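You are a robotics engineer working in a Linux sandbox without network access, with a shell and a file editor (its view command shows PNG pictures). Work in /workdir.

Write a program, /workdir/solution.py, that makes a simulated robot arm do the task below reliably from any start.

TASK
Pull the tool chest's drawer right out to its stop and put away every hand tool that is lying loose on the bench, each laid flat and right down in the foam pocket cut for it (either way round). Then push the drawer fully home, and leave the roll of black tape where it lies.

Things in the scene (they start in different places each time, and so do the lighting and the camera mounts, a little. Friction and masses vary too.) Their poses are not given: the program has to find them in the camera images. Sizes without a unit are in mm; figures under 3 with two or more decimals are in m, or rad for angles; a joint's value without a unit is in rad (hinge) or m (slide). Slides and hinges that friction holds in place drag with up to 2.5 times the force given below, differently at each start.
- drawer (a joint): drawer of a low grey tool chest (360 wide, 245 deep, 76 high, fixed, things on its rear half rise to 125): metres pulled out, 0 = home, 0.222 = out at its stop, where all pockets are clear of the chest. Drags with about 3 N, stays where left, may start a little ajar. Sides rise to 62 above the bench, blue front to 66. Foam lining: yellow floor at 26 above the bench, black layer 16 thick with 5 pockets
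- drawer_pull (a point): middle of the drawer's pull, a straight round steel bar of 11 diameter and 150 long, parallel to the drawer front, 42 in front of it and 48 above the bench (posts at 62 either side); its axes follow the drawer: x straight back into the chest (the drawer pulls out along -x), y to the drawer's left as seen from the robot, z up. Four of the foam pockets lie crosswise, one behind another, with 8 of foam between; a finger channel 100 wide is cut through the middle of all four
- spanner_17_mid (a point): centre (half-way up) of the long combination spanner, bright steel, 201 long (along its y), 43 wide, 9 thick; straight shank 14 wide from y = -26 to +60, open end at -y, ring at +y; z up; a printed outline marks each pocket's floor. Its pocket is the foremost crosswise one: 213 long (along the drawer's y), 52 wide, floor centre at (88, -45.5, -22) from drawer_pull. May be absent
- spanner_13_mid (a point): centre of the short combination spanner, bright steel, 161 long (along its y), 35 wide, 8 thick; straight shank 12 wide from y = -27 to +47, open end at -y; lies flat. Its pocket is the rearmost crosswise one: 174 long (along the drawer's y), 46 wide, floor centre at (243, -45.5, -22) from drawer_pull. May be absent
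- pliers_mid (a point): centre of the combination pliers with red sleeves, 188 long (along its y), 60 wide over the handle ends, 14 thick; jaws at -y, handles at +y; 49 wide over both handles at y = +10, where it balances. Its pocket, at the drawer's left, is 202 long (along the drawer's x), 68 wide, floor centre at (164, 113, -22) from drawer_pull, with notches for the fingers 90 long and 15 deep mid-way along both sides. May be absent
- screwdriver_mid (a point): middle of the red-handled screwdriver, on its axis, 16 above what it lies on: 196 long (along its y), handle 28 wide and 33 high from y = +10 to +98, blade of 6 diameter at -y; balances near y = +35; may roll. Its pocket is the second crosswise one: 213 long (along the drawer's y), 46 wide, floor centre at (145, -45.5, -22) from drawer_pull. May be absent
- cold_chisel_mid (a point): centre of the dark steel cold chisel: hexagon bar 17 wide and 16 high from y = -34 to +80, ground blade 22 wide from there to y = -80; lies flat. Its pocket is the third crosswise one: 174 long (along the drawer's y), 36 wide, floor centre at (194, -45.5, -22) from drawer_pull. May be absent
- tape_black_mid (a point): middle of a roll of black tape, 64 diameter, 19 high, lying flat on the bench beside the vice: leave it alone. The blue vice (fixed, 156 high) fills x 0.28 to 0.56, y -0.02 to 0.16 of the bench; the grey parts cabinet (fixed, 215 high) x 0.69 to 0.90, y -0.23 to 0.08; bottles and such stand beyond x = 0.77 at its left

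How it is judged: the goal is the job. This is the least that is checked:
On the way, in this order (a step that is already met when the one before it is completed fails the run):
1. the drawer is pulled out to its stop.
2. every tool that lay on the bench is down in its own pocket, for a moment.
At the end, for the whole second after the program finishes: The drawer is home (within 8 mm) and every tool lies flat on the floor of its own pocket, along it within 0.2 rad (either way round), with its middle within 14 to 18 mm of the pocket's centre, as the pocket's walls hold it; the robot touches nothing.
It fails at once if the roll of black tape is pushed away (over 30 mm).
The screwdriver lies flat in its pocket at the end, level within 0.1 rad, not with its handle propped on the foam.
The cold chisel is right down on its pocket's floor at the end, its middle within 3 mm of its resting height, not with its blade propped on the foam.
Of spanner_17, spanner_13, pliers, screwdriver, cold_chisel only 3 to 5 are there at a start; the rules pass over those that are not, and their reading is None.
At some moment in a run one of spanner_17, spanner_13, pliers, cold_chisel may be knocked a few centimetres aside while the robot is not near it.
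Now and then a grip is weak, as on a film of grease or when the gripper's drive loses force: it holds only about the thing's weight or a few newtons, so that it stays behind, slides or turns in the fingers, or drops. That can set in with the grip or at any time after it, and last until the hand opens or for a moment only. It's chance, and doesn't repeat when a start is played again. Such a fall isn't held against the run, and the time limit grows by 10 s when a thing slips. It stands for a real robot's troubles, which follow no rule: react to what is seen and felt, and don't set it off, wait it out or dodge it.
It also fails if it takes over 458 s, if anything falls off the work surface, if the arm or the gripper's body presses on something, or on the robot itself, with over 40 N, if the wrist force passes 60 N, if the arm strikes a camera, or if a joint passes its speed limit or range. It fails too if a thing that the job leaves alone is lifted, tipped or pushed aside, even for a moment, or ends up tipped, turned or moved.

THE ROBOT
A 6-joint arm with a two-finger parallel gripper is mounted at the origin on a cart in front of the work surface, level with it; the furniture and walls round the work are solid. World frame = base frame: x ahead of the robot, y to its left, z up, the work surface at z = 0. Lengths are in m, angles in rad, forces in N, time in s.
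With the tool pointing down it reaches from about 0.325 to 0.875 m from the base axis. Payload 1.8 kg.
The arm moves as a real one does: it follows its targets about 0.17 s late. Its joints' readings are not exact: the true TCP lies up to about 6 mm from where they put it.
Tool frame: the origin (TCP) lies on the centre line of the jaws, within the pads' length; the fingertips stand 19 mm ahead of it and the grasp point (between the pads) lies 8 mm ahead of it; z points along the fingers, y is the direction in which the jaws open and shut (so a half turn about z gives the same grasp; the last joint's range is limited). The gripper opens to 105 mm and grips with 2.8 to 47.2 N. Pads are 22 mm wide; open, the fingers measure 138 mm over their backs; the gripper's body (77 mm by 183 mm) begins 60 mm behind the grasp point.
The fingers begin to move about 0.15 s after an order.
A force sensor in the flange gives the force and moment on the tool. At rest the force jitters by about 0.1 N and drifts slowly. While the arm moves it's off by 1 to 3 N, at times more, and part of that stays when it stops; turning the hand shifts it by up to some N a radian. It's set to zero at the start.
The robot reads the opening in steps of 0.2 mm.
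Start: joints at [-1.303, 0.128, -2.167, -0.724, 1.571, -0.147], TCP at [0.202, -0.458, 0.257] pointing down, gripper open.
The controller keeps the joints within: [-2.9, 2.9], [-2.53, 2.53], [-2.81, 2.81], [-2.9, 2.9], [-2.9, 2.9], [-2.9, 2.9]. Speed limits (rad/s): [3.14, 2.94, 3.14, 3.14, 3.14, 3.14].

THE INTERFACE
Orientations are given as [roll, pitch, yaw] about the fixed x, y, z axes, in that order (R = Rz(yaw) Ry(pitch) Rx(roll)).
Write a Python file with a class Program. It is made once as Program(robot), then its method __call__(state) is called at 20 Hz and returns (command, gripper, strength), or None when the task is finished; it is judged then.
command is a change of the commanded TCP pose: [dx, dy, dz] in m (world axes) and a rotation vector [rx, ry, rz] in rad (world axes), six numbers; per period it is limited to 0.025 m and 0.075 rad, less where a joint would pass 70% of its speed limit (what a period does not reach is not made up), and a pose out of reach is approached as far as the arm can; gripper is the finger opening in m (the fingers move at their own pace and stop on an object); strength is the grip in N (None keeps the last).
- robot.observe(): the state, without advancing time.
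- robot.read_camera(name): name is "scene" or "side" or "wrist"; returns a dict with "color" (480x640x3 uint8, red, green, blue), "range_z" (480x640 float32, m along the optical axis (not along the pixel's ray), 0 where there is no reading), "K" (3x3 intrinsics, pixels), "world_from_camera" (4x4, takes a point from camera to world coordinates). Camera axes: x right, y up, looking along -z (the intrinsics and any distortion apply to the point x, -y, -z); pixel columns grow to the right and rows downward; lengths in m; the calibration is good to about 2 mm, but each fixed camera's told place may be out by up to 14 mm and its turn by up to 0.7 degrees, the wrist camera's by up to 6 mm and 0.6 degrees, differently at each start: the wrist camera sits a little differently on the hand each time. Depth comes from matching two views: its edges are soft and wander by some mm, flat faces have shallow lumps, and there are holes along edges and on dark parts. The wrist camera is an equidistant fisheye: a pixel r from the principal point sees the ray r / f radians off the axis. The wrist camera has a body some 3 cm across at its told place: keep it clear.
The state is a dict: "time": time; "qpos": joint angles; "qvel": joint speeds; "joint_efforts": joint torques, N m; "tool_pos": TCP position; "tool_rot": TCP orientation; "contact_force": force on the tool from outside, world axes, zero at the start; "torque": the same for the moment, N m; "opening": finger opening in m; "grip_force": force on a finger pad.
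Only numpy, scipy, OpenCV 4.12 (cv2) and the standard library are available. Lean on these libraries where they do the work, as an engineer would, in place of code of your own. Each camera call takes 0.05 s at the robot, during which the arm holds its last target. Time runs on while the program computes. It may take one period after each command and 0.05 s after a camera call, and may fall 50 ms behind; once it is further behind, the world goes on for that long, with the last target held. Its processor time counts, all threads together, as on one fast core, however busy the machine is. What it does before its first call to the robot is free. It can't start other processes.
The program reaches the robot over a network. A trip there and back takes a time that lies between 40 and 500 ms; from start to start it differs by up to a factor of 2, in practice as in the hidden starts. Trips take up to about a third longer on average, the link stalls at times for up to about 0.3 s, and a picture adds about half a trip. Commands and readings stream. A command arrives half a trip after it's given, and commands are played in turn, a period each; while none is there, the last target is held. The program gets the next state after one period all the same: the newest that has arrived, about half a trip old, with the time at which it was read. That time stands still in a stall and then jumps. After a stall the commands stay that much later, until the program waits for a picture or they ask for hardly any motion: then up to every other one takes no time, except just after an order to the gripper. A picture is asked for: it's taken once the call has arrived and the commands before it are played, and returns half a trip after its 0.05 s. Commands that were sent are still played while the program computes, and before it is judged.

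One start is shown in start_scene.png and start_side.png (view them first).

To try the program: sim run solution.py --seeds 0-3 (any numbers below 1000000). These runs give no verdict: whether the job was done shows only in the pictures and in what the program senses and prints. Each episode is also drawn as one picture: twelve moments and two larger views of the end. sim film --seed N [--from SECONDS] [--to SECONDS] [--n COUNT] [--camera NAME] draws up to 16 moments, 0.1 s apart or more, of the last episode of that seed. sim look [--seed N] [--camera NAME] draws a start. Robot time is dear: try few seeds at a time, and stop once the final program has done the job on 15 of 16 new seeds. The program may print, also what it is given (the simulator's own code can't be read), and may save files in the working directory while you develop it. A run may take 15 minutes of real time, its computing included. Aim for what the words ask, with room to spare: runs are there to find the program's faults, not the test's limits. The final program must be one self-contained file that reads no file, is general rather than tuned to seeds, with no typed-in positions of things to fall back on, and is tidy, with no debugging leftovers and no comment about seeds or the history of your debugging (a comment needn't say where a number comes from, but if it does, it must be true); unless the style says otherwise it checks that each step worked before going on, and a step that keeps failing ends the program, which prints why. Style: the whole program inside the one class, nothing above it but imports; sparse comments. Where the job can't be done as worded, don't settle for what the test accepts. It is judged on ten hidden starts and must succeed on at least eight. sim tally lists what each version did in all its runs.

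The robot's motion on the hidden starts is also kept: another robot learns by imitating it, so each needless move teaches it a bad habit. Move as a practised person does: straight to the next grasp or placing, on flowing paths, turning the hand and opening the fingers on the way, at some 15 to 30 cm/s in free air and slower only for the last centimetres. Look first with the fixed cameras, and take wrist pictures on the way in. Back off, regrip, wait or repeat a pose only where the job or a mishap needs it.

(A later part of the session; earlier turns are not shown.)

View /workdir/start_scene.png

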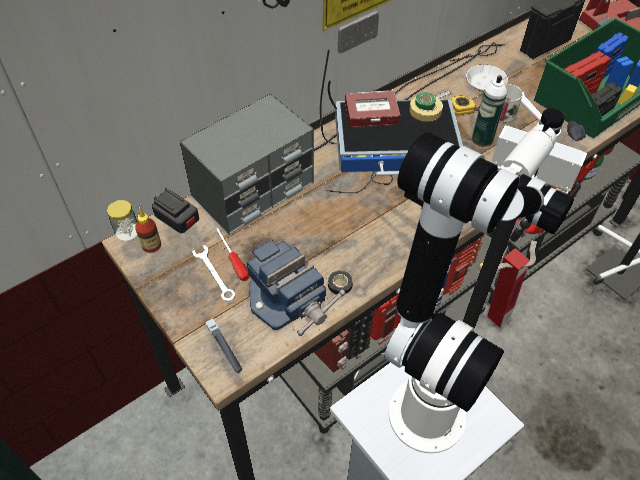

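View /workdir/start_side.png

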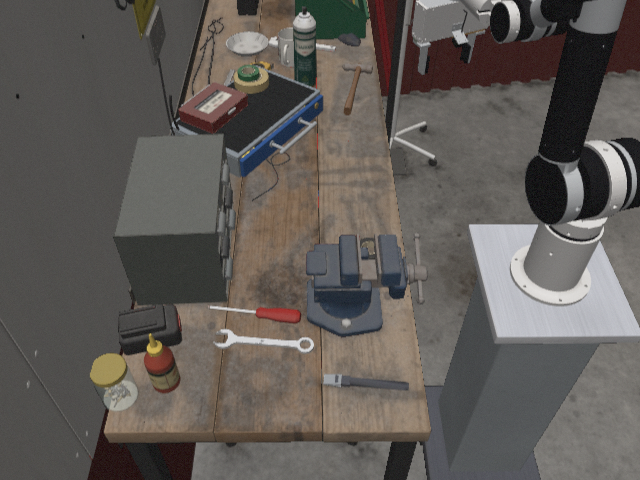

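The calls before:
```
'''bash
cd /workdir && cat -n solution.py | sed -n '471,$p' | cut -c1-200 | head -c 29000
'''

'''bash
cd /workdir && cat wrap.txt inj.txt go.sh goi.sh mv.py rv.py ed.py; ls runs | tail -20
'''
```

```text
   471	            parts = np.vstack([parts, self.load_parts(load)])
   472	            tops = np.vstack([tops, tops + 0.12 * cabinet])
   473	            turnings += [(0.0, 0.5), (0.25, 1.0)]
   474	            for x, (aside, early) in product((0.62, 0.56), ((0.0, 0.3), (0.0, 0.0), (0.06, 0.0), (0.08, -0.07), (0.13, -0.07))):
   475	                a, b = (start[1] + share * (goal[1] - start[1]) for share in (early, 0.6))
   476	                tracks.append(np.array([[x - aside, a, 0.0], [x, b, 0.0]]))
   477	        over_drawer = (abs(self.in_drawer(start[:2]) - (0.14, 0.0)) < 0.19).all()
   478	        lifted = max(0.135 if over_drawer else 0.09, start[2])
   479	        routes = []
   480	        for (a, b), (begin, end) in product(tracks, turnings):
   481	            xy = ((1 - t) ** 3 * start + 3 * t * (1 - t) ** 2 * a + 3 * t ** 2 * (1 - t) * b + t ** 3 * goal)[:, :2]
   482	            share = np.clip((t - begin) / (end - begin), 0, 1)
   483	            track = np.hstack([xy, self.yaw + (yaw - self.yaw) * share ** 2 * (3 - 2 * share)])
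   484	            gaps = self.gaps(track, parts, points)
   485	            near = gaps < margin
   486	            # A load that starts close to the cabinet need only draw away from it.
   487	            beside = gaps[5:, cabinet]
   488	            near[5:, cabinet] &= beside < beside[..., 0].min(initial=1) - 0.002 + 0.15 * np.linalg.norm(xy - start[:2], axis=1)
   489	            z = np.where(near, (tops - parts[:, 4:] + margin)[..., None], 0).max((0, 1), initial=0)
   490	            z = np.maximum.reduce([z, np.r_[z[1:], goal[2]], np.r_[lifted, z[:-1]]])
   491	            z = self.envelope(t[:, 0], z)
   492	            poses = np.vstack([[*start, self.yaw], np.column_stack([xy, z, track[:, 2]]), [*goal, yaw]])
   493	            legs = np.linalg.norm(np.diff(poses[:, :3], axis=0), axis=1)
   494	            # Nothing should be carried over the vice or the tape beside it.
   495	            over_vice = np.clip((0.58 - poses[1:, 0]) / 0.05, 0, 1) * (abs(poses[1:, 1] - 0.01) < 0.13)
   496	            routes.append((legs @ (1 + 0.8 * over_vice) + 0.02 * (1 - end + begin), poses))
   497	        return min(routes, key=lambda route: route[0])[1]
   498	
   499	    @staticmethod
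   500	    def envelope(t, z):
   501	        """The taut line over all the heights."""
   502	        outline = np.column_stack([np.r_[t, 0, 1], np.r_[z, -1, -1]])
   503	        top = np.sort([i for i in ConvexHull(outline).vertices if i < len(t)])
   504	        return np.interp(t, t[top], z[top])
   505	
   506	    @staticmethod
   507	    def curve(poses, rounding):
   508	        """Closely spaced poses (x, y, z, yaw) along a polyline, its corners rounded."""
   509	        arc = np.r_[0, np.cumsum(np.linalg.norm(np.diff(poses, axis=0) * [1, 1, 1, 0.1], axis=1) + 1e-9)]
   510	        s, ds = np.linspace(0, arc[-1], int(arc[-1] / 0.002) + 12, retstep=True)
   511	        line = np.column_stack([np.interp(s, arc, axis) for axis in np.transpose(poses)])
   512	        mirrored = np.pad(line, ((len(s), len(s)), (0, 0)), mode="reflect", reflect_type="odd")
   513	        return gaussian_filter1d(mirrored, min(rounding / ds, len(s) / 5), axis=0)[len(s):-len(s)]
   514	
   515	    # ---------------------------------------------------------------- motion
   516	
   517	    def here(self):
   518	        """The commanded TCP, its height taken from the bench as last seen."""
   519	        return self.pos - self.bench_z * self.UP
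   520	
   521	    def step(self, pose):
   522	        target = pose[:3] + self.bench_z * self.UP
   523	        command = np.array([*(target - self.pos), 0.0, 0.0, pose[3] - self.yaw])
   524	        self.pos, self.yaw, self.last_move = target, pose[3], self.state["time"]
   525	        return command
   526	
   527	    def hold(self, periods, until=lambda: False):
   528	        for _ in range(periods):
   529	            if until():
   530	                return
   531	            yield np.zeros(6)
   532	
   533	    def settle(self):
   534	        yield from self.hold(4)
   535	        yield from self.hold(40, lambda: np.abs(self.state["qvel"]).max() < 0.012
   536	                             and np.linalg.norm(self.state["tool_pos"] - self.pos) < 0.009
   537	                             and self.state["time"] > self.last_move + 0.55)
   538	
   539	    def timed(self, path, speed, creep_start, creep_end):
   540	        """One pose per period, within the limits on speed, turning and acceleration."""
   541	        steps = np.diff(path, axis=0) * [1, 1, 1, speed / self.TURN_RATE]
   542	        ds = np.linalg.norm(steps, axis=1) + 1e-9
   543	        arc = np.r_[0, np.cumsum(ds)]
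   544	        bend = np.linalg.norm(np.diff(steps / ds[:, None], axis=0), axis=1) / ds[1:]
   545	        v = np.r_[0, np.minimum(speed, np.sqrt(self.ACCEL / (bend + 1e-6))), 0]
   546	        v = np.where((arc < creep_start) | (arc > arc[-1] - creep_end), np.minimum(v, self.CREEP), v)
   547	        gain = 2 * self.ACCEL * arc
   548	        v2 = np.minimum(np.minimum.accumulate(v ** 2 - gain) + gain,
   549	                        np.minimum.accumulate((v ** 2 + gain)[::-1])[::-1] - gain)
   550	        v = np.sqrt(np.maximum(v2, 0))
   551	        time = np.r_[0, np.cumsum(2 * ds / (v[1:] + v[:-1] + 1e-6))]
   552	        ticks = np.linspace(0, time[-1], int(time[-1] / self.DT) + 2)[1:]
   553	        return np.column_stack([np.interp(ticks, time, axis) for axis in path.T])
   554	
   555	    def follow(self, path, speed=SPEED, creep_start=0.0, creep_end=0.0, abort=lambda: False):
   556	        poses = self.timed(path, speed, creep_start, creep_end)
   557	        for i, pose in enumerate(poses):
   558	            if abort():
   559	                for index in i - 1 + np.cumsum([0.75, 0.5, 0.25] if i else []):
   560	                    yield self.step(np.array([np.interp(index, range(len(poses)), axis) for axis in poses.T]))
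   561	                return False
   562	            yield self.step(pose)
   563	        return True
   564	
   565	    def move(self, corners, yaw, rounding=0.014, **pace):
   566	        """Moves through the corners, turning the hand on the way to the first."""
   567	        poses = [[*self.here(), self.yaw]] + [[*corner, yaw] for corner in corners]
   568	        return (yield from self.follow(self.curve(poses, rounding), **pace))
   569	
   570	    def travel(self, goal, yaw, opening=None, load=None):
   571	        """Moves through free air; the fingers take their new opening once they are clear."""
   572	        width = self.state["opening"] if load else max(opening, self.opening)
   573	        poses = self.plan_route(goal, yaw, width, load)
   574	        clear = min(poses[1, 2] - 0.03, goal[2] - 0.005)
   575	
   576	        def watch():
   577	            if not load and self.here()[2] >= clear:
   578	                self.opening = opening
   579	            return bool(load) and self.dropped(load)
   580	
   581	        creep = 0.006 if self.here()[2] < 0.1 else 0.0
   582	        return (yield from self.follow(self.curve(poses, 0.024), creep_start=creep, abort=watch))
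   583	
   584	    def descend(self, corners, yaw, creep=0.015, speed=0.2, load=None):
   585	        """Goes down, turning early; backs off if the hand meets something."""
   586	        idle = self.state["contact_force"][2]
   587	
   588	        def met():
   589	            return self.state["contact_force"][2] - idle > 15
   590	
   591	        if (yield from self.move(corners, yaw, speed=speed, creep_end=creep, abort=lambda: met() or (load and self.dropped(load)))):
   592	            return True
   593	        if met():
   594	            touch = self.state["tool_pos"][2] - self.bench_z
   595	            yield self.step(np.array([*self.here()[:2], min(touch + 0.003, self.here()[2] + 0.024), self.yaw]))
   596	        return False
   597	
   598	    def close_fingers(self, strength):
   599	        self.opening, self.strength = 0.0, strength
   600	        yield from self.hold(5)
   601	        for _ in range(40):
   602	            before = self.state
   603	            yield from self.hold(1)
   604	            still = self.state["time"] > before["time"] and abs(self.state["opening"] - before["opening"]) < 0.0005
   605	            if still and (self.state["grip_force"] > 0.5 or self.state["opening"] < 0.003):
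   606	                break
   607	
   608	    def open_fingers(self, opening):
   609	        self.opening = min(opening, 0.105)
   610	        yield from self.hold(5)
   611	
   612	    def dropped(self, tool):
   613	        """Whether the tool has left the fingers. While it has not, its place is kept up to date."""
   614	        opening, force = self.state["opening"], self.state["grip_force"]
   615	        if opening < 0.003 or (force < 0.3 and opening < tool.width - 0.003):
   616	            return True
   617	        if force >= 0.3:
   618	            yaw = self.yaw + np.sin(self.state["tool_rot"][2] - self.yaw)
   619	            tool.pos = np.array([*(self.state["tool_pos"][:2] + self.turn([tool.held.along, tool.held.across], yaw)), 0.0])
   620	            tool.yaw, tool.pitch = yaw + tool.held.yaw, 0.0
   621	        return False
   622	
   623	    # ---------------------------------------------------------------- pictures
   624	
   625	    def unproject(self, name, shot):
   626	        """Unit-depth rays and points in the camera's frame."""
   627	        if name not in self.rays:
   628	            K = shot["K"]
   629	            v, u = np.mgrid[:480, :640]
   630	            x, y = (u - K[0, 2]) / K[0, 0], (v - K[1, 2]) / K[1, 1]
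   631	            r = np.hypot(x, y) + 1e-9
   632	            scale = np.tan(r) / r if name == "wrist" else 1.0
   633	            self.rays[name] = np.dstack([x * scale, -y * scale, -np.ones_like(x)]).astype(np.float32)
   634	        depth = cv2.medianBlur(shot["range_z"], 3) * (self.depth_scale if name == "wrist" else 1.0)
   635	        return self.rays[name] * depth[..., None], depth
   636	
   637	    def calibrate(self):
   638	        """Finds how the wrist camera really sits, and its depth scale, from the flat faces of the open fingers."""
   639	        shot = self.robot.read_camera("wrist")
   640	        state = self.robot.observe()
   641	        hand = np.eye(4)
   642	        hand[:3, :3], hand[:3, 3] = Rotation.from_euler("xyz", state["tool_rot"]).as_matrix(), state["tool_pos"]
   643	        self.told_mount = np.linalg.inv(hand) @ shot["world_from_camera"]
   644	        self.mount = self.told_mount.copy()
   645	        points, depth = self.unproject("wrist", shot)
   646	        points, scale, gap = points[(depth > 0.06) & (depth < 0.19)], 1.0, state["opening"] * 1000
   647	        for gate in (9, 7, 5, 3, 2, 1.5, 1.5, 1.5):
   648	            x, y, z = (scale * points @ self.mount[:3, :3].T + self.mount[:3, 3]).T * 1000
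   649	            errors = []
   650	            for side in (1, -1):
   651	                out = side * y - gap / 2
   652	                faces = (x[(abs(x - 11) < gate) & (out > 2) & (out < 7) & (z > -22) & (z < 10)] - 11,
   653	                         side * (out[(abs(out - 8.7) < gate) & (x > -3) & (x < 8) & (z > -50) & (z < -33)] - 8.7),
   654	                         z[(abs(z + 27.5) < gate) & (out > 3) & (out < 7.5) & (abs(x) < 9)] + 27.5)
   655	                errors.append([np.median(face) if len(face) else 0.0 for face in faces])
   656	            self.mount[:3, 3] -= np.mean(errors, axis=0) / 1000
   657	            if gate < 3:
   658	                skew, stretch, _ = np.subtract(*errors)
   659	                self.mount[:3] = Rotation.from_euler("z", skew / (gap + 9)).as_matrix() @ self.mount[:3]
   660	                scale /= 1 + stretch / (gap + 17.4)
   661	        self.depth_scale = float(scale)
   662	
   663	    @staticmethod
   664	    def transform(points, pose):
   665	        return cv2.transform(points, pose[:3].astype(np.float32))
   666	
   667	    def look(self, name="wrist"):
   668	        """A picture as points and colour classes, levelled on the bench and the drawer's floor."""
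   669	        shot = self.robot.read_camera(name)
   670	        self.state = self.robot.observe()
   671	        local, depth = self.unproject(name, shot)
   672	        view = Record(wrist=name == "wrist", K=shot["K"], rays=self.rays[name], seen=depth > 0)
   673	        pose = np.array(shot["world_from_camera"], float)
   674	        pivot = pose[:3, 3].copy()
   675	        if view.wrist:
   676	            hand = pose @ np.linalg.inv(self.told_mount)
   677	            pose, pivot = hand @ self.mount, hand[:3, 3]
   678	            x, y, z = cv2.split(self.transform(local, self.mount))
   679	            fingers = (z < 0.024) & (x < 0.014) & (x > -0.025) & (abs(y) > self.state["opening"] / 2 - 0.001)
   680	            own = (fingers | ((z < -0.04) & (x < 0.026))) & (abs(y) < 0.11) & (x > -0.04) & view.seen
   681	            view.seen &= cv2.dilate(own.astype(np.uint8), np.ones((9, 9), np.uint8)) == 0
   682	
   683	        r, g, b = cv2.split(shot["color"].astype(np.float32))
   684	        view.light = (r + g + b) / 3
   685	        view.red = (r > 1.65 * g) & (r > 1.8 * b) & (r > 50)
   686	        view.yellow = (g > 1.75 * b) & (g > 0.78 * r) & (r > 1.6 * b) & (g > 90)
   687	        view.blue = (b > 1.7 * r) & (b > 1.25 * g) & (b > 45)
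   688	        neutral = 0.8 if view.wrist else np.where(view.light > 125, 0.88, 0.93)
   689	        view.steel = (b > neutral * r) & (b < 1.24 * r) & (view.light > 38)
   690	
   691	        points = self.transform(local[::4, ::4], pose)
   692	        rise = points[..., 2] - self.FLOOR * view.yellow[::4, ::4]
   693	        flat = (view.seen & (b < 0.9 * r) & ~view.red)[::4, ::4] & (points[..., 0] > 0.31)
   694	        terms = np.column_stack([points[flat][:, :2] - pivot[:2], np.ones(flat.sum())])
   695	        rise, plane = rise[flat], np.array([0.0, 0.0, self.bench_z])
   696	        for gate in (0.014, 0.005, 0.002, 0.0015) if view.wrist else (0.04, 0.02, 0.012):
   697	            near = np.abs(terms @ plane - rise) < gate
   698	            if near.sum() > 200:
   699	                plane = np.linalg.lstsq(terms[near], rise[near], rcond=None)[0]
   700	        level = np.eye(4)
   701	        level[:3, :3] = Rotation.from_rotvec([-plane[1], plane[0], 0.0]).as_matrix()
   702	        level[:3, 3] = pivot - level[:3, :3] @ pivot - plane[2] * self.UP
   703	        view.pose = level @ pose
   704	        view.points = self.transform(local, view.pose)
   705	        view.z = np.where(view.seen, view.points[..., 2], np.float32(-1))
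   706	        if view.wrist:
   707	            self.bench_z = plane[2]
   708	            view.hand, view.hand_yaw = pivot - plane[2] * self.UP, np.arctan2(hand[1, 0], hand[0, 0])
   709	        return view
   710	
   711	    def on_plane(self, view, mask, height):
   712	        """Where the rays of the masked pixels cross a level plane."""
   713	        rays = view.rays[mask] @ view.pose[:3, :3].T
   714	        return view.pose[:2, 3] + rays[:, :2] * ((height - view.pose[2, 3]) / rays[:, 2:])
   715	
   716	    def sample(self, view, image, points, outside=0.0, order=1):
   717	        x, y, z = ((points - view.pose[:3, 3]) @ view.pose[:3, :3] * [1, -1, -1]).T
   718	        r = np.hypot(x, y) + 1e-9
   719	        scale = np.arctan2(r, z) / r if view.wrist else 1 / z
   720	        pixels = [view.K[1, 2] + view.K[1, 1] * y * scale, view.K[0, 2] + view.K[0, 0] * x * scale]
   721	        return map_coordinates(image, pixels, order=order, cval=outside)
   722	
   723	    # ---------------------------------------------------------------- the drawer
   724	
   725	    def front_axes(self, xy):
   726	        dx, dy = cv2.fitLine(xy.astype(np.float32), cv2.DIST_HUBER, 0, 1e-4, 1e-4)[:2, 0]
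   727	        yaw = np.arctan2(dy, dx) + np.pi / 2
   728	        return yaw - np.pi * np.round((yaw - np.arctan2(*xy.mean(0)[::-1])) / np.pi)
   729	
   730	    def sight_drawer(self, view):
   731	        x, y = view.points[..., 0], view.points[..., 1]
   732	        mask = view.blue & (view.z > 0.0) & (view.z < 0.085) & (y < -0.1) & (np.hypot(x, y) < 0.95)
   733	        count, labels, stats, _ = cv2.connectedComponentsWithStats(cv2.dilate(mask.astype(np.uint8), np.ones((9, 9))))
   734	        if count < 2:
   735	            raise self.Failure("the drawer's blue front is not to be seen")
   736	        xy = view.points[mask & (labels == 1 + stats[1:, cv2.CC_STAT_AREA].argmax())][:, :2]
   737	        yaw = self.front_axes(xy)
   738	        back, side = self.turn(xy, -yaw).T
   739	        middle = [np.median(back) - 0.045, np.percentile(side, [1, 99]).mean()]
   740	        return Record(pos=np.array([*self.turn(middle, yaw), 0.0]), yaw=yaw)
   741	
   742	    def locate_pull(self, view):
   743	        """Measures the pull from above and returns how far the drawer stands open."""
   744	        front = view.points[view.blue & (abs(view.z - 0.066) < 0.004)][:, :2]
   745	        if len(front) < 300:
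   746	            raise self.Failure("the drawer's front is not in view")
   747	        yaw = self.front_axes(front)
   748	        back, side = np.moveaxis(self.turn(view.points[..., :2], -yaw), -1, 0)
   749	        ahead = np.median(self.turn(front, -yaw)[:, 0]) - back
   750	        high = cv2.dilate(view.z, np.ones((5, 5)))
   751	        bar = view.steel & view.seen & (abs(high - 0.052) < 0.007) & (abs(ahead - 0.048) < 0.03) & (view.light > 80)
   752	        xy = self.on_plane(view, bar, self.BAR_Z)
   753	        if len(xy) < 300:
   754	            raise self.Failure("the drawer's pull is not in view")
   755	        x, y = self.turn(xy, -yaw).T
   756	        on_bar = abs(x - np.median(x)) < 0.008
   757	        y_pull = np.percentile(y[on_bar], 99.8) - 0.079
   758	        yaw = self.front_axes(xy[on_bar & (abs(y - y_pull) < 0.05)])
   759	        x, y = self.turn(xy[on_bar], -yaw).T
   760	        y_pull = np.percentile(y, 99.8) - 0.079
   761	        middle = [np.median(x[abs(y - y_pull) < 0.05]), y_pull]
   762	        self.drawer = Record(pos=np.array([*self.turn(middle, yaw), 0.0]), yaw=yaw)
   763	        x, y = self.in_drawer(view.points[abs(view.z - 0.076) < 0.004][:, :2]).T
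   764	        strips = [x[(abs(y - c) < 0.005) & (x > 0.03)] for c in np.arange(0.0, 0.13, 0.01)]
   765	        edges = [np.percentile(strip, 0.5) for strip in strips if len(strip) > 50]
   766	        return np.median(edges) - self.CHEST_FRONT if edges else self.STROKE
   767	
   768	    def cut_distance(self, xy):
   769	        """Signed distance from the edge of the foam, negative inside a pocket."""
   770	        return (np.abs(xy[..., None, :] - self.cuts[:, :2]) - self.cuts[:, 2:] / 2).max(-1).min(-1)
   771	
   772	    def locate_pockets(self, view):
   773	        """Fits the pockets' plan to the edges between the yellow floor and the black foam."""
   774	        kernel = np.ones((3, 3), np.uint8)
   775	        black = ((view.light < 80) & ~view.red & (view.z > 0.02) & (view.z < 0.046)).astype(np.uint8)
   776	        floor = view.yellow & (abs(view.z - 0.033) < 0.013)
   777	        edge = floor & (cv2.erode(view.yellow.astype(np.uint8), kernel) == 0) & (cv2.dilate(black, kernel, iterations=2) > 0)
   778	        if edge.sum() < 700:
   779	            return
   780	        # A wall shows the floor up to its foot or, seen from behind, up to its top.
   781	        rims = np.array([self.in_drawer(self.on_plane(view, edge, z))[::3] for z in (self.FLOOR, self.FOAM)])
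   782	        middle = np.array([0.16, 0.0])
   783	
   784	        def misfit(change):
   785	            moved = self.turn(rims - middle - change[:2] / 1000, -change[2] / 100) + middle
   786	            return self.cut_distance(moved).max(0) * 1000 + 0.4
   787	
   788	        shifts = [np.array([x, y, 0.0]) for x, y in product(range(-9, 10, 3), repeat=2)]
   789	        start = min(shifts, key=lambda change: np.minimum(abs(misfit(change)), 3).sum())
   790	        fit = least_squares(misfit, start, loss="cauchy", f_scale=0.7, xtol=1e-3, ftol=1e-3)
   791	        if np.median(abs(fit.fun)) < 1.0:
   792	            origin = middle + fit.x[:2] / 1000 - self.turn(middle, fit.x[2] / 100)
   793	            self.drawer = Record(pos=self.drawer.pos + [*self.turn(origin, self.drawer.yaw), 0.0],
   794	                                 yaw=self.drawer.yaw + fit.x[2] / 100)
   795	
   796	    # ---------------------------------------------------------------- the tools
   797	
   798	    def build_model(self, outline, colours, grip, pocket):
   799	        """Sample points (along, across, height) on, round and atop a tool."""
   800	        outline = np.array(outline) / 1000
   801	        along, across = np.mgrid[-115:115.1:0.5, -45:45.1:0.5] / 1000
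   802	        outer, inner, top = (np.interp(along, outline[:, 0], column) for column in outline[:, 1:].T)
   803	        solid = (abs(across) <= outer) & (abs(across) >= inner) & (abs(along) <= outline[-1, 0])
   804	        inside, outside = (cv2.distanceTransform(m.astype(np.uint8), cv2.DIST_L2, 5) / 2 for m in (solid, ~solid))
   805	        waist = np.dstack([along, across, top - np.minimum(top / 2, outer)])
   806	        random = np.random.default_rng(0)
   807	
   808	        def some(points, mask, count):
   809	            return random.permutation(points[mask])[:count]
   810	
   811	        def colour(points):
   812	            return np.where(points[:, 0] < colours[1] / 1000, colours[0], colours[2])
   813	
   814	        marks = np.vstack([some(waist, (inside > 1.5) & (inside < 5), 90), some(waist, (outside > 4) & (outside < 9), 70)])
   815	        mark_colours = np.r_[colour(marks[:90]), [self.BACKGROUND] * 70]
   816	        rim = some(waist, solid & (inside < 3.5), 600)
   817	        ridge = (inside > 2.2) & (inside >= 0.7 * inside.max(1, keepdims=True))
   818	        return Record(length=2 * outline[-1, 0], width=2 * outline[:, 1].max(), grip=np.array(grip) / 1000,
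   819	                      outline=np.column_stack([along[:, 0], outer[:, 0], inner[:, 0], top[:, 0]]),
   820	                      marks=marks, mark_colours=mark_colours, ridge=some(np.dstack([along, across, top]), ridge, 500),
   821	                      rim=rim, rim_colours=colour(rim), halo=some(waist, ~solid & (outside < 3.5), 600),
   822	                      moat=some(waist, (outside > 2) & (outside < 6), 400))
   823	
   824	    def ground(self, xy):
   825	        """Height of the furniture, the drawer and its foam at these places, their edges padded."""
   826	        cell, origin = 0.002, np.array([0.1, -0.9])
   827	        heights = np.zeros((450, 700), np.float32)
   828	        for corners, top in sorted(self.blocks(), key=lambda block: block[1]):
   829	            cv2.fillConvexPoly(heights, np.round((corners - origin) / cell)[:, ::-1].astype(np.int32), top)
   830	        i, j = np.clip(np.round((xy - origin) / cell).astype(int), 0, np.array(heights.shape) - 1).T
   831	        ground = cv2.dilate(heights, np.ones((5, 5)))[i, j]
   832	        local = self.in_drawer(xy)
   833	        lined = (abs(local - (0.165, 0.0)) < (0.115, 0.17)).all(1)
   834	        lining = np.where(self.cut_distance(local[lined]) < -0.003, self.FLOOR, self.FOAM)
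   835	        ground[lined] = np.maximum(ground[lined], lining)
   836	        return ground
   837	
   838	    def label(self, view, above=None):
   839	        """Marks the pixels that may be a tool's: red or steel, and standing proud of what is known."""
   840	        labels = np.where(view.seen, self.BACKGROUND, self.UNSEEN).astype(np.uint8)
   841	        high = cv2.dilate(view.z, np.ones((3, 3)))
   842	        tool = (view.red | view.steel) & view.seen
   843	        if not view.wrist:
   844	            labels[(cv2.dilate(view.z, np.ones((5, 5))) > 0.05) | (view.z < -0.025)] = self.UNSEEN
   845	            tool &= labels != self.UNSEEN
   846	            dull = (view.light <= 125) & ~view.red
   847	            tool &= ~dull | (cv2.dilate(view.z, np.ones((11, 11))) < 0.05)
   848	            tool[tool] = self.ground(self.on_plane(view, tool, 0.006)) < np.where(dull[tool], 0.01, 0.025)
   849	        elif above is None:
   850	            tool &= high > 0.003
   851	            tool[tool] = high[tool] > self.ground(view.points[tool][:, :2]) + 0.003
   852	        else:
   853	            tool &= high > above
   854	        labels[tool] = np.where(view.red[tool], self.RED, np.where(view.light[tool] > 125, self.BRIGHT, self.DARK))
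   855	        return labels
   856	
   857	    def match(self, view, labels, kinds, near):
   858	        """Scores every tool at every likely place and turn in a plan view of the labels."""
   859	        cell, (x0, x1, y0, y1) = 0.003, self.BENCH
   860	        origin = np.array([x0, y0]) - 0.15
   861	        shape = tuple(int((size + 0.3) / cell) for size in (x1 - x0, y1 - y0))
   862	        known = labels != self.UNSEEN
   863	        xy = view.points[known][:, :2] if view.wrist else self.on_plane(view, known, 0.006)
   864	        index = np.round((xy - origin) / cell).astype(int)
   865	        fits = ((index >= 0) & (index < shape)).all(1)
   866	        flat = (index[fits] @ [shape[1], 1]) + labels[known][fits].astype(int) * shape[0] * shape[1]
   867	        counts = np.bincount(flat, minlength=4 * shape[0] * shape[1]).reshape(4, *shape).astype(np.float32)
   868	        counts = np.array([cv2.GaussianBlur(c, (3, 3), 0.6) for c in counts])
   869	        total = counts.sum(0)
   870	        _, red, bright, dark = counts / (total + 1e-6)
   871	        worth = np.array([-(red + bright + dark), red, bright + 0.4 * dark, dark + 0.4 * bright])
   872	        worth[:, total < 0.05] = np.array([-0.1, 0.35, 0.35, 0.35])[:, None]
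   873	        likely = cv2.dilate((red + bright + dark > 0.6).astype(np.uint8), np.ones((7, 7), np.uint8))
   874	        cells = 2 * np.argwhere(likely[::2, ::2])
   875	        places = origin + cells * cell
   876	        keep = ((places > (x0, y0)) & (places < (x1, y1))).all(1)
   877	        if near is not None:
   878	            keep &= np.linalg.norm(places - near[:2], axis=1) < 0.09
   879	        cells, places = cells[keep] @ [shape[1], 1], places[keep]
   880	        yaws = np.linspace(-np.pi, np.pi, 72, endpoint=False)
   881	        for kind in kinds if len(cells) else []:
   882	            model = self.models[kind]
   883	            offsets = np.array([np.round(self.turn(model.marks[:, :2], yaw) / cell) @ [shape[1], 1] for yaw in yaws])
   884	            offsets = (offsets + model.mark_colours * shape[0] * shape[1]).astype(int)
   885	            weights = np.where(model.mark_colours == self.BACKGROUND, 1 / 70, 1 / 90).astype(np.float32)
   886	            rough = worth.take(cells[:, None, None] + offsets[:, :90:6]).mean(-1)
   887	            i, j = np.nonzero(rough > 0.4)
   888	            scores = worth.take(cells[i, None] + offsets[j]) @ weights
   889	            for _ in range(3):
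   890	                if scores.max(initial=0) < 0.36:
   891	                    break
   892	                k = scores.argmax()
   893	                yield Record(kind=kind, yaw=yaws[j[k]], pitch=0.0, pos=np.array([*places[i[k]], 0.0]))
   894	                alike = (np.linalg.norm(places[i] - places[i[k]], axis=1) < 0.05) & (np.cos(yaws[j] - yaws[j[k]]) > 0)
   895	                scores[alike] = 0
   896	
   897	    def find_tools(self, views, kinds, near=None):
   898	        """The best match for each kind of tool, no two of them in one place."""
   899	        matches = []
   900	        for view in views:
   901	            labels = self.label(view)
   902	            for tool in self.match(view, labels, kinds, near):
   903	                if view.wrist:
   904	                    self.guess_height(view, labels, tool)
   905	                matches.append(self.refine(view, labels, tool))
   906	        found = {}
   907	        for tool in sorted(matches, key=lambda m: -m.score):
   908	            taken = [*found.values(), *self.stowed.values()]
   909	            if tool.score > 0.4 and tool.kind not in found and not any(self.coincide(tool, t) for t in taken):
   910	                found[tool.kind] = tool
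   911	        return found
   912	
   913	    def coincide(self, tool, other):
   914	        along, across = self.turn(tool.pos[:2] - other.pos[:2], -other.yaw)
   915	        wide = 0.015 if tool.view.wrist and other.view.wrist and other.kind != "pliers" else 0.035
   916	        return abs(along) < 0.13 and abs(across) < wide and abs(np.sin(tool.yaw - other.yaw)) < 0.4
   917	
   918	    def guess_height(self, view, labels, tool):
   919	        model = self.models[tool.kind]
   920	        points = view.points[(labels != self.BACKGROUND) & (labels != self.UNSEEN)]
   921	        along, acr
```

```text


import os, pickle, time, inspect
Base = Program
class Program(Base):
    def __init__(s, robot):
        outer = s
        s.dir = None; s.n = 0; s.trace = []
        class Tap:
            def observe(t): return robot.observe()
            def read_camera(t, name):
                c = robot.read_camera(name)
                if s.dir is None:
                    s.dir = '/workdir/runs/%d_%d' % (int(time.time()) % 100000, int(c['color'].sum() % 997)); os.makedirs(s.dir, exist_ok=True); print(s.dir)
                s.n += 1
                pickle.dump(dict(name=name, shot=c, state=robot.observe(), drawer=s.drawer, mount=getattr(s, 'mount', None), told=getattr(s, 'told_mount', None), bz=s.bench_z, ds=s.depth_scale), open('%s/%03d.pkl' % (s.dir, s.n), 'wb'))
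                return c
        super().__init__(Tap())
    def __call__(s, st):
        r = super().__call__(st)
        s.trace.append((st, s.pos.copy(), s.yaw, s.opening, s.strength))
        if r is None or len(s.trace) % 20 == 0:
            with open(s.dir + '/trace.pkl', 'ab') as f: pickle.dump(s.trace, f)
            s.trace = []
        return r
    def P(s, *a): print('%.1f #%d' % (s.state['time'], s.n), *a)
    def T(s, t): return '%s(%.0f %.0f %.1f y%.3f p%.3f s%.2f)' % (t.kind, *(t.pos * 1000), t.yaw, t.pitch, t.score)
    def find_tools(s, *a):
        r = super().find_tools(*a); s.P('found', *[s.T(t) for t in r.values()]); return r
    def locate_pull(s, v):
        o = s.drawer; r = super().locate_pull(v); s.P('pull', (s.drawer.pos[:2] * 1000).round(1), 'd', ((s.drawer.pos - o.pos)[:2] * 1000).round(1), round(s.drawer.yaw, 3), 'ajar %.1f' % (r * 1000)); return r
    def locate_pockets(s, v):
        o = s.drawer; super().locate_pockets(v); s.dd = 'none' if o is s.drawer else '%.1f %.1f %.3f' % (*((s.drawer.pos - o.pos)[:2] * 1000), s.drawer.yaw - o.yaw)
    def slide_drawer(s, d):
        p = s.drawer.pos.copy(); r = yield from super().slide_drawer(d); s.P('slide %.1f moved %.1f open %.1f' % (d * 1000, np.linalg.norm(s.drawer.pos - p) * 1000, s.state['opening'] * 1000), r); return r
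    def plan_grasp(s, t, p):
        s.g = super().plan_grasp(t, p); return s.g
    def pick(s, t):
        r = yield from super().pick(t); g = s.g
        s.P('pick', r, 'st %.0f room %.0f w %.1f op %.1f tip %.1f bz %.1f' % (s.turn(g.pos[:2] - t.pos[:2], -t.yaw)[0] * 1000, g.room * 1000, g.width * 1000, s.state['opening'] * 1000, (g.pos[2] - s.TIP) * 1000, s.bench_z * 1000)); return r
    def measure_held(s, v, t):
        a = t.held; super().measure_held(v, t); b = t.held
        s.P('held', 'UNSEEN' if a is b else 'd along %.1f across %.1f rise %.1f yaw %.3f pitch %.3f' % ((b.along - a.along) * 1000, b.across * 1000, (b.rise - a.rise) * 1000, b.yaw, b.pitch), 'op %.1f' % (s.state['opening'] * 1000), 'drawer', s.dd)
    def clear_landing(s, g, *a):
        r = super().clear_landing(g, *a)
        if r[2] - g[2] > .0015: s.P('landing raised %.1f' % ((r[2] - g[2]) * 1000))
        return r
    def dropped(s, t):
        r = super().dropped(t)
        if r: s.P('DROPPED', t.kind, t.pos.round(3))
        if not r and s.state['grip_force'] < 33 and not getattr(t, 'w', 0): t.w = 1; s.P('WEAK', round(s.state['grip_force'], 1))
        return r
    def search(s, k, v):
        s.P('SEARCH', k); return (yield from super().search(k, v))
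    def descend(s, *a, **k):
        r = yield from super().descend(*a, **k)
        if not r: s.P('DESCENT ABORTED')
        return r
    def check_pocket(s, v, t, **k):
        r = super().check_pocket(v, t, **k); q = s.stowed.get(t.kind) or s.loose[t.kind]; c, y = s.pocket(t.kind)
        s.P('check', t.kind, 'ok' if r else 'BAD', 'al %.1f ac %.1f z %.1f yaw %.3f p %.3f s %.2f' % (*(s.turn(q.pos[:2] - c[:2], -y) * 1000), (q.pos[2] - s.FLOOR) * 1000, np.sin(q.yaw - y), q.pitch, q.score)); return r
    def plan_route(s, *a):
        t = time.process_time(); r = super().plan_route(*a); t = time.process_time() - t
        p = r; s.rt = 'route len %.2f top %.2f cpu %.2f' % (np.linalg.norm(np.diff(p[:, :3], axis=0), axis=1).sum(), p[:, 2].max(), t)
        if t > .15 or p[:, 2].max() > .235: s.P(s.rt)
        return r
    def plan_shift(s, *a):
        r = super().plan_shift(*a); s.P('SHIFT', r); return r
    def travel(s, goal, yaw, opening=None, load=None):
        if not hasattr(s, 'rng'): s.rng = np.random.default_rng(int(time.time() * 1000) % 100000 + int(abs(s.drawer.pos[0]) * 1e6)); s.done = set()
        if load and load.kind not in s.done and s.rng.random() < PROB:
            s.done.add(load.kind); d = np.linalg.norm(goal - s.here()); s.fire = s.count + int(s.rng.uniform(6, 20 + d * 85)); s.mode = s.rng.choice(MODES)
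        return (yield from super().travel(goal, yaw, opening, load))
    count, fire = 0, -99
    call0 = __call__
    def __call__(s, st):
        r = s.call0(st); s.count += 1
        if r and 0 <= s.count - s.fire < 5 and r[1] == 0:
            if s.count == s.fire: s.P('INJECT', s.mode, s.here().round(3)); s.w0 = st['opening']
            return (r[0], s.w0 + .006, r[2]) if s.mode == 'drop' else (r[0], r[1], 2.8)
        return r
    if 'unfit' in MODES:
        def plan_shift(s, *a): return None
        def plan_grasp(s, t, p):
            m = s.models[t.kind]; g = m.grip.copy()
            if t.kind not in s.tried:
                c = {'pliers': np.random.choice([-.03, .04]), 'screwdriver': np.random.choice([-.06, .025]), 'cold_chisel': -.05, 'spanner_17': .045, 'spanner_13': -.045}[t.kind]
                m.grip[:] = c, 1, 1, c - .02, c + .02
            s.g = Base.plan_grasp(s, t, p); m.grip[:] = g
            if len(p) != len(s.obstacles()): s.tried = s.tried | {t.kind}
            return s.g
        tried = set()
cd /workdir; mkdir -p runs; cat solution.py wrap.txt > dbg.py; sim run dbg.py --seeds $1
cd /workdir; (cat solution.py; echo "PROB=$2; MODES=$3"; cat wrap.txt inj.txt) > dbg_drop.py; sim run dbg_drop.py --seeds $1
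from rv import *
cols=[]
for a in sys.argv[1:]:
    d,n=a.split(':');p,v,D=prog('runs/'+d,int(n));cols.append(np.vstack([D['shot']['color'][...,::-1],pal[p.label(v)]]))
rows=[np.hstack((cols[i:i+3]+[cols[0]*0]*2)[:min(3,len(cols))]) for i in range(0,len(cols),3)]
cv2.imwrite('m1.png',np.vstack(rows))
from lib import *
import sys,glob
def trace(d):
    out=[];f=open(d+'/trace.pkl','rb')
    while True:
        try: out+=pickle.load(f)
        except EOFError: return out
def shot(d,n): return pickle.load(open('%s/%03d.pkl'%(d,n),'rb'))
class Fake:
    def __init__(s,d): s.d=d
    def read_camera(s,n): return s.d['shot']
    def observe(s): return s.d['state']
def prog(d,n):
    import solution
    D=shot(d,n);p=solution.Program(Fake(D));p.drawer=D['drawer'];p.mount=D['mount'];p.told_mount=D['told'];p.bench_z=D['bz'];p.state=D['state']
    p.robot=Fake(shot(d,1));p.calibrate();p.robot=Fake(D)
    p.pos=D['state']['tool_pos'].copy();p.yaw=D['state']['tool_rot'][2]
    return p,p.look(D['name']),D
pal=np.array([[0,90,0],[0,0,255],[255,255,255],[255,120,0],[0,0,0]],'u1')
if __name__=='__main__':
    d='runs/'+sys.argv[1]
    if sys.argv[2]=='t':
        for s,p,y,o,f in trace(d):
            if float(sys.argv[3])<=s['time']<=float(sys.argv[4]): print('%.2f'%s['time'],(p*1000).round(1),(s['tool_pos']*1000).round(1),'F',s['contact_force'].round(1),'op %.1f/%.1f g %.1f/%.0f'%(s['opening']*1000,o*1000,s['grip_force'],f))
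    else:
        cols=[]
        for n in sys.argv[2:]:
            p,v,D=prog(d,int(n));cols.append(np.vstack([D['shot']['color'][...,::-1],pal[p.label(v)]]))
        rows=[np.hstack((cols[i:i+3]+[cols[0]*0]*2)[:min(3,len(cols))]) for i in range(0,len(cols),3)]
        cv2.imwrite('m1.png',np.vstack(rows))
import re
def sub(a,b,n=1):
    s=open('solution.py').read()
    assert s.count(a)>=1,('missing',a[:70])
    assert n==0 or s.count(a)==n,('multi',a[:70])
    open('solution.py','w').write(s.replace(a,b))
def meth(name,new):
    s=open('solution.py').read()
    m=re.search(r'^    def %s\(.*?(?=\n\n    (?:def |@|# ---)|\Z)'%name,s,re.S|re.M);assert m,name
    t=s[:m.start()]+new.strip('\n')+s[m.end():]
    open('solution.py','w').write(t if t.endswith('\n') else t+'\n')
19852_849
19852_881
19923_849
19923_881
20170_485
20171_288
20171_369
20171_481
20749_481
20749_849
20750_278
20750_739
21014_435
21015_246
21015_516
21015_994
21356_356
21356_983
21486_634
21486_860
```

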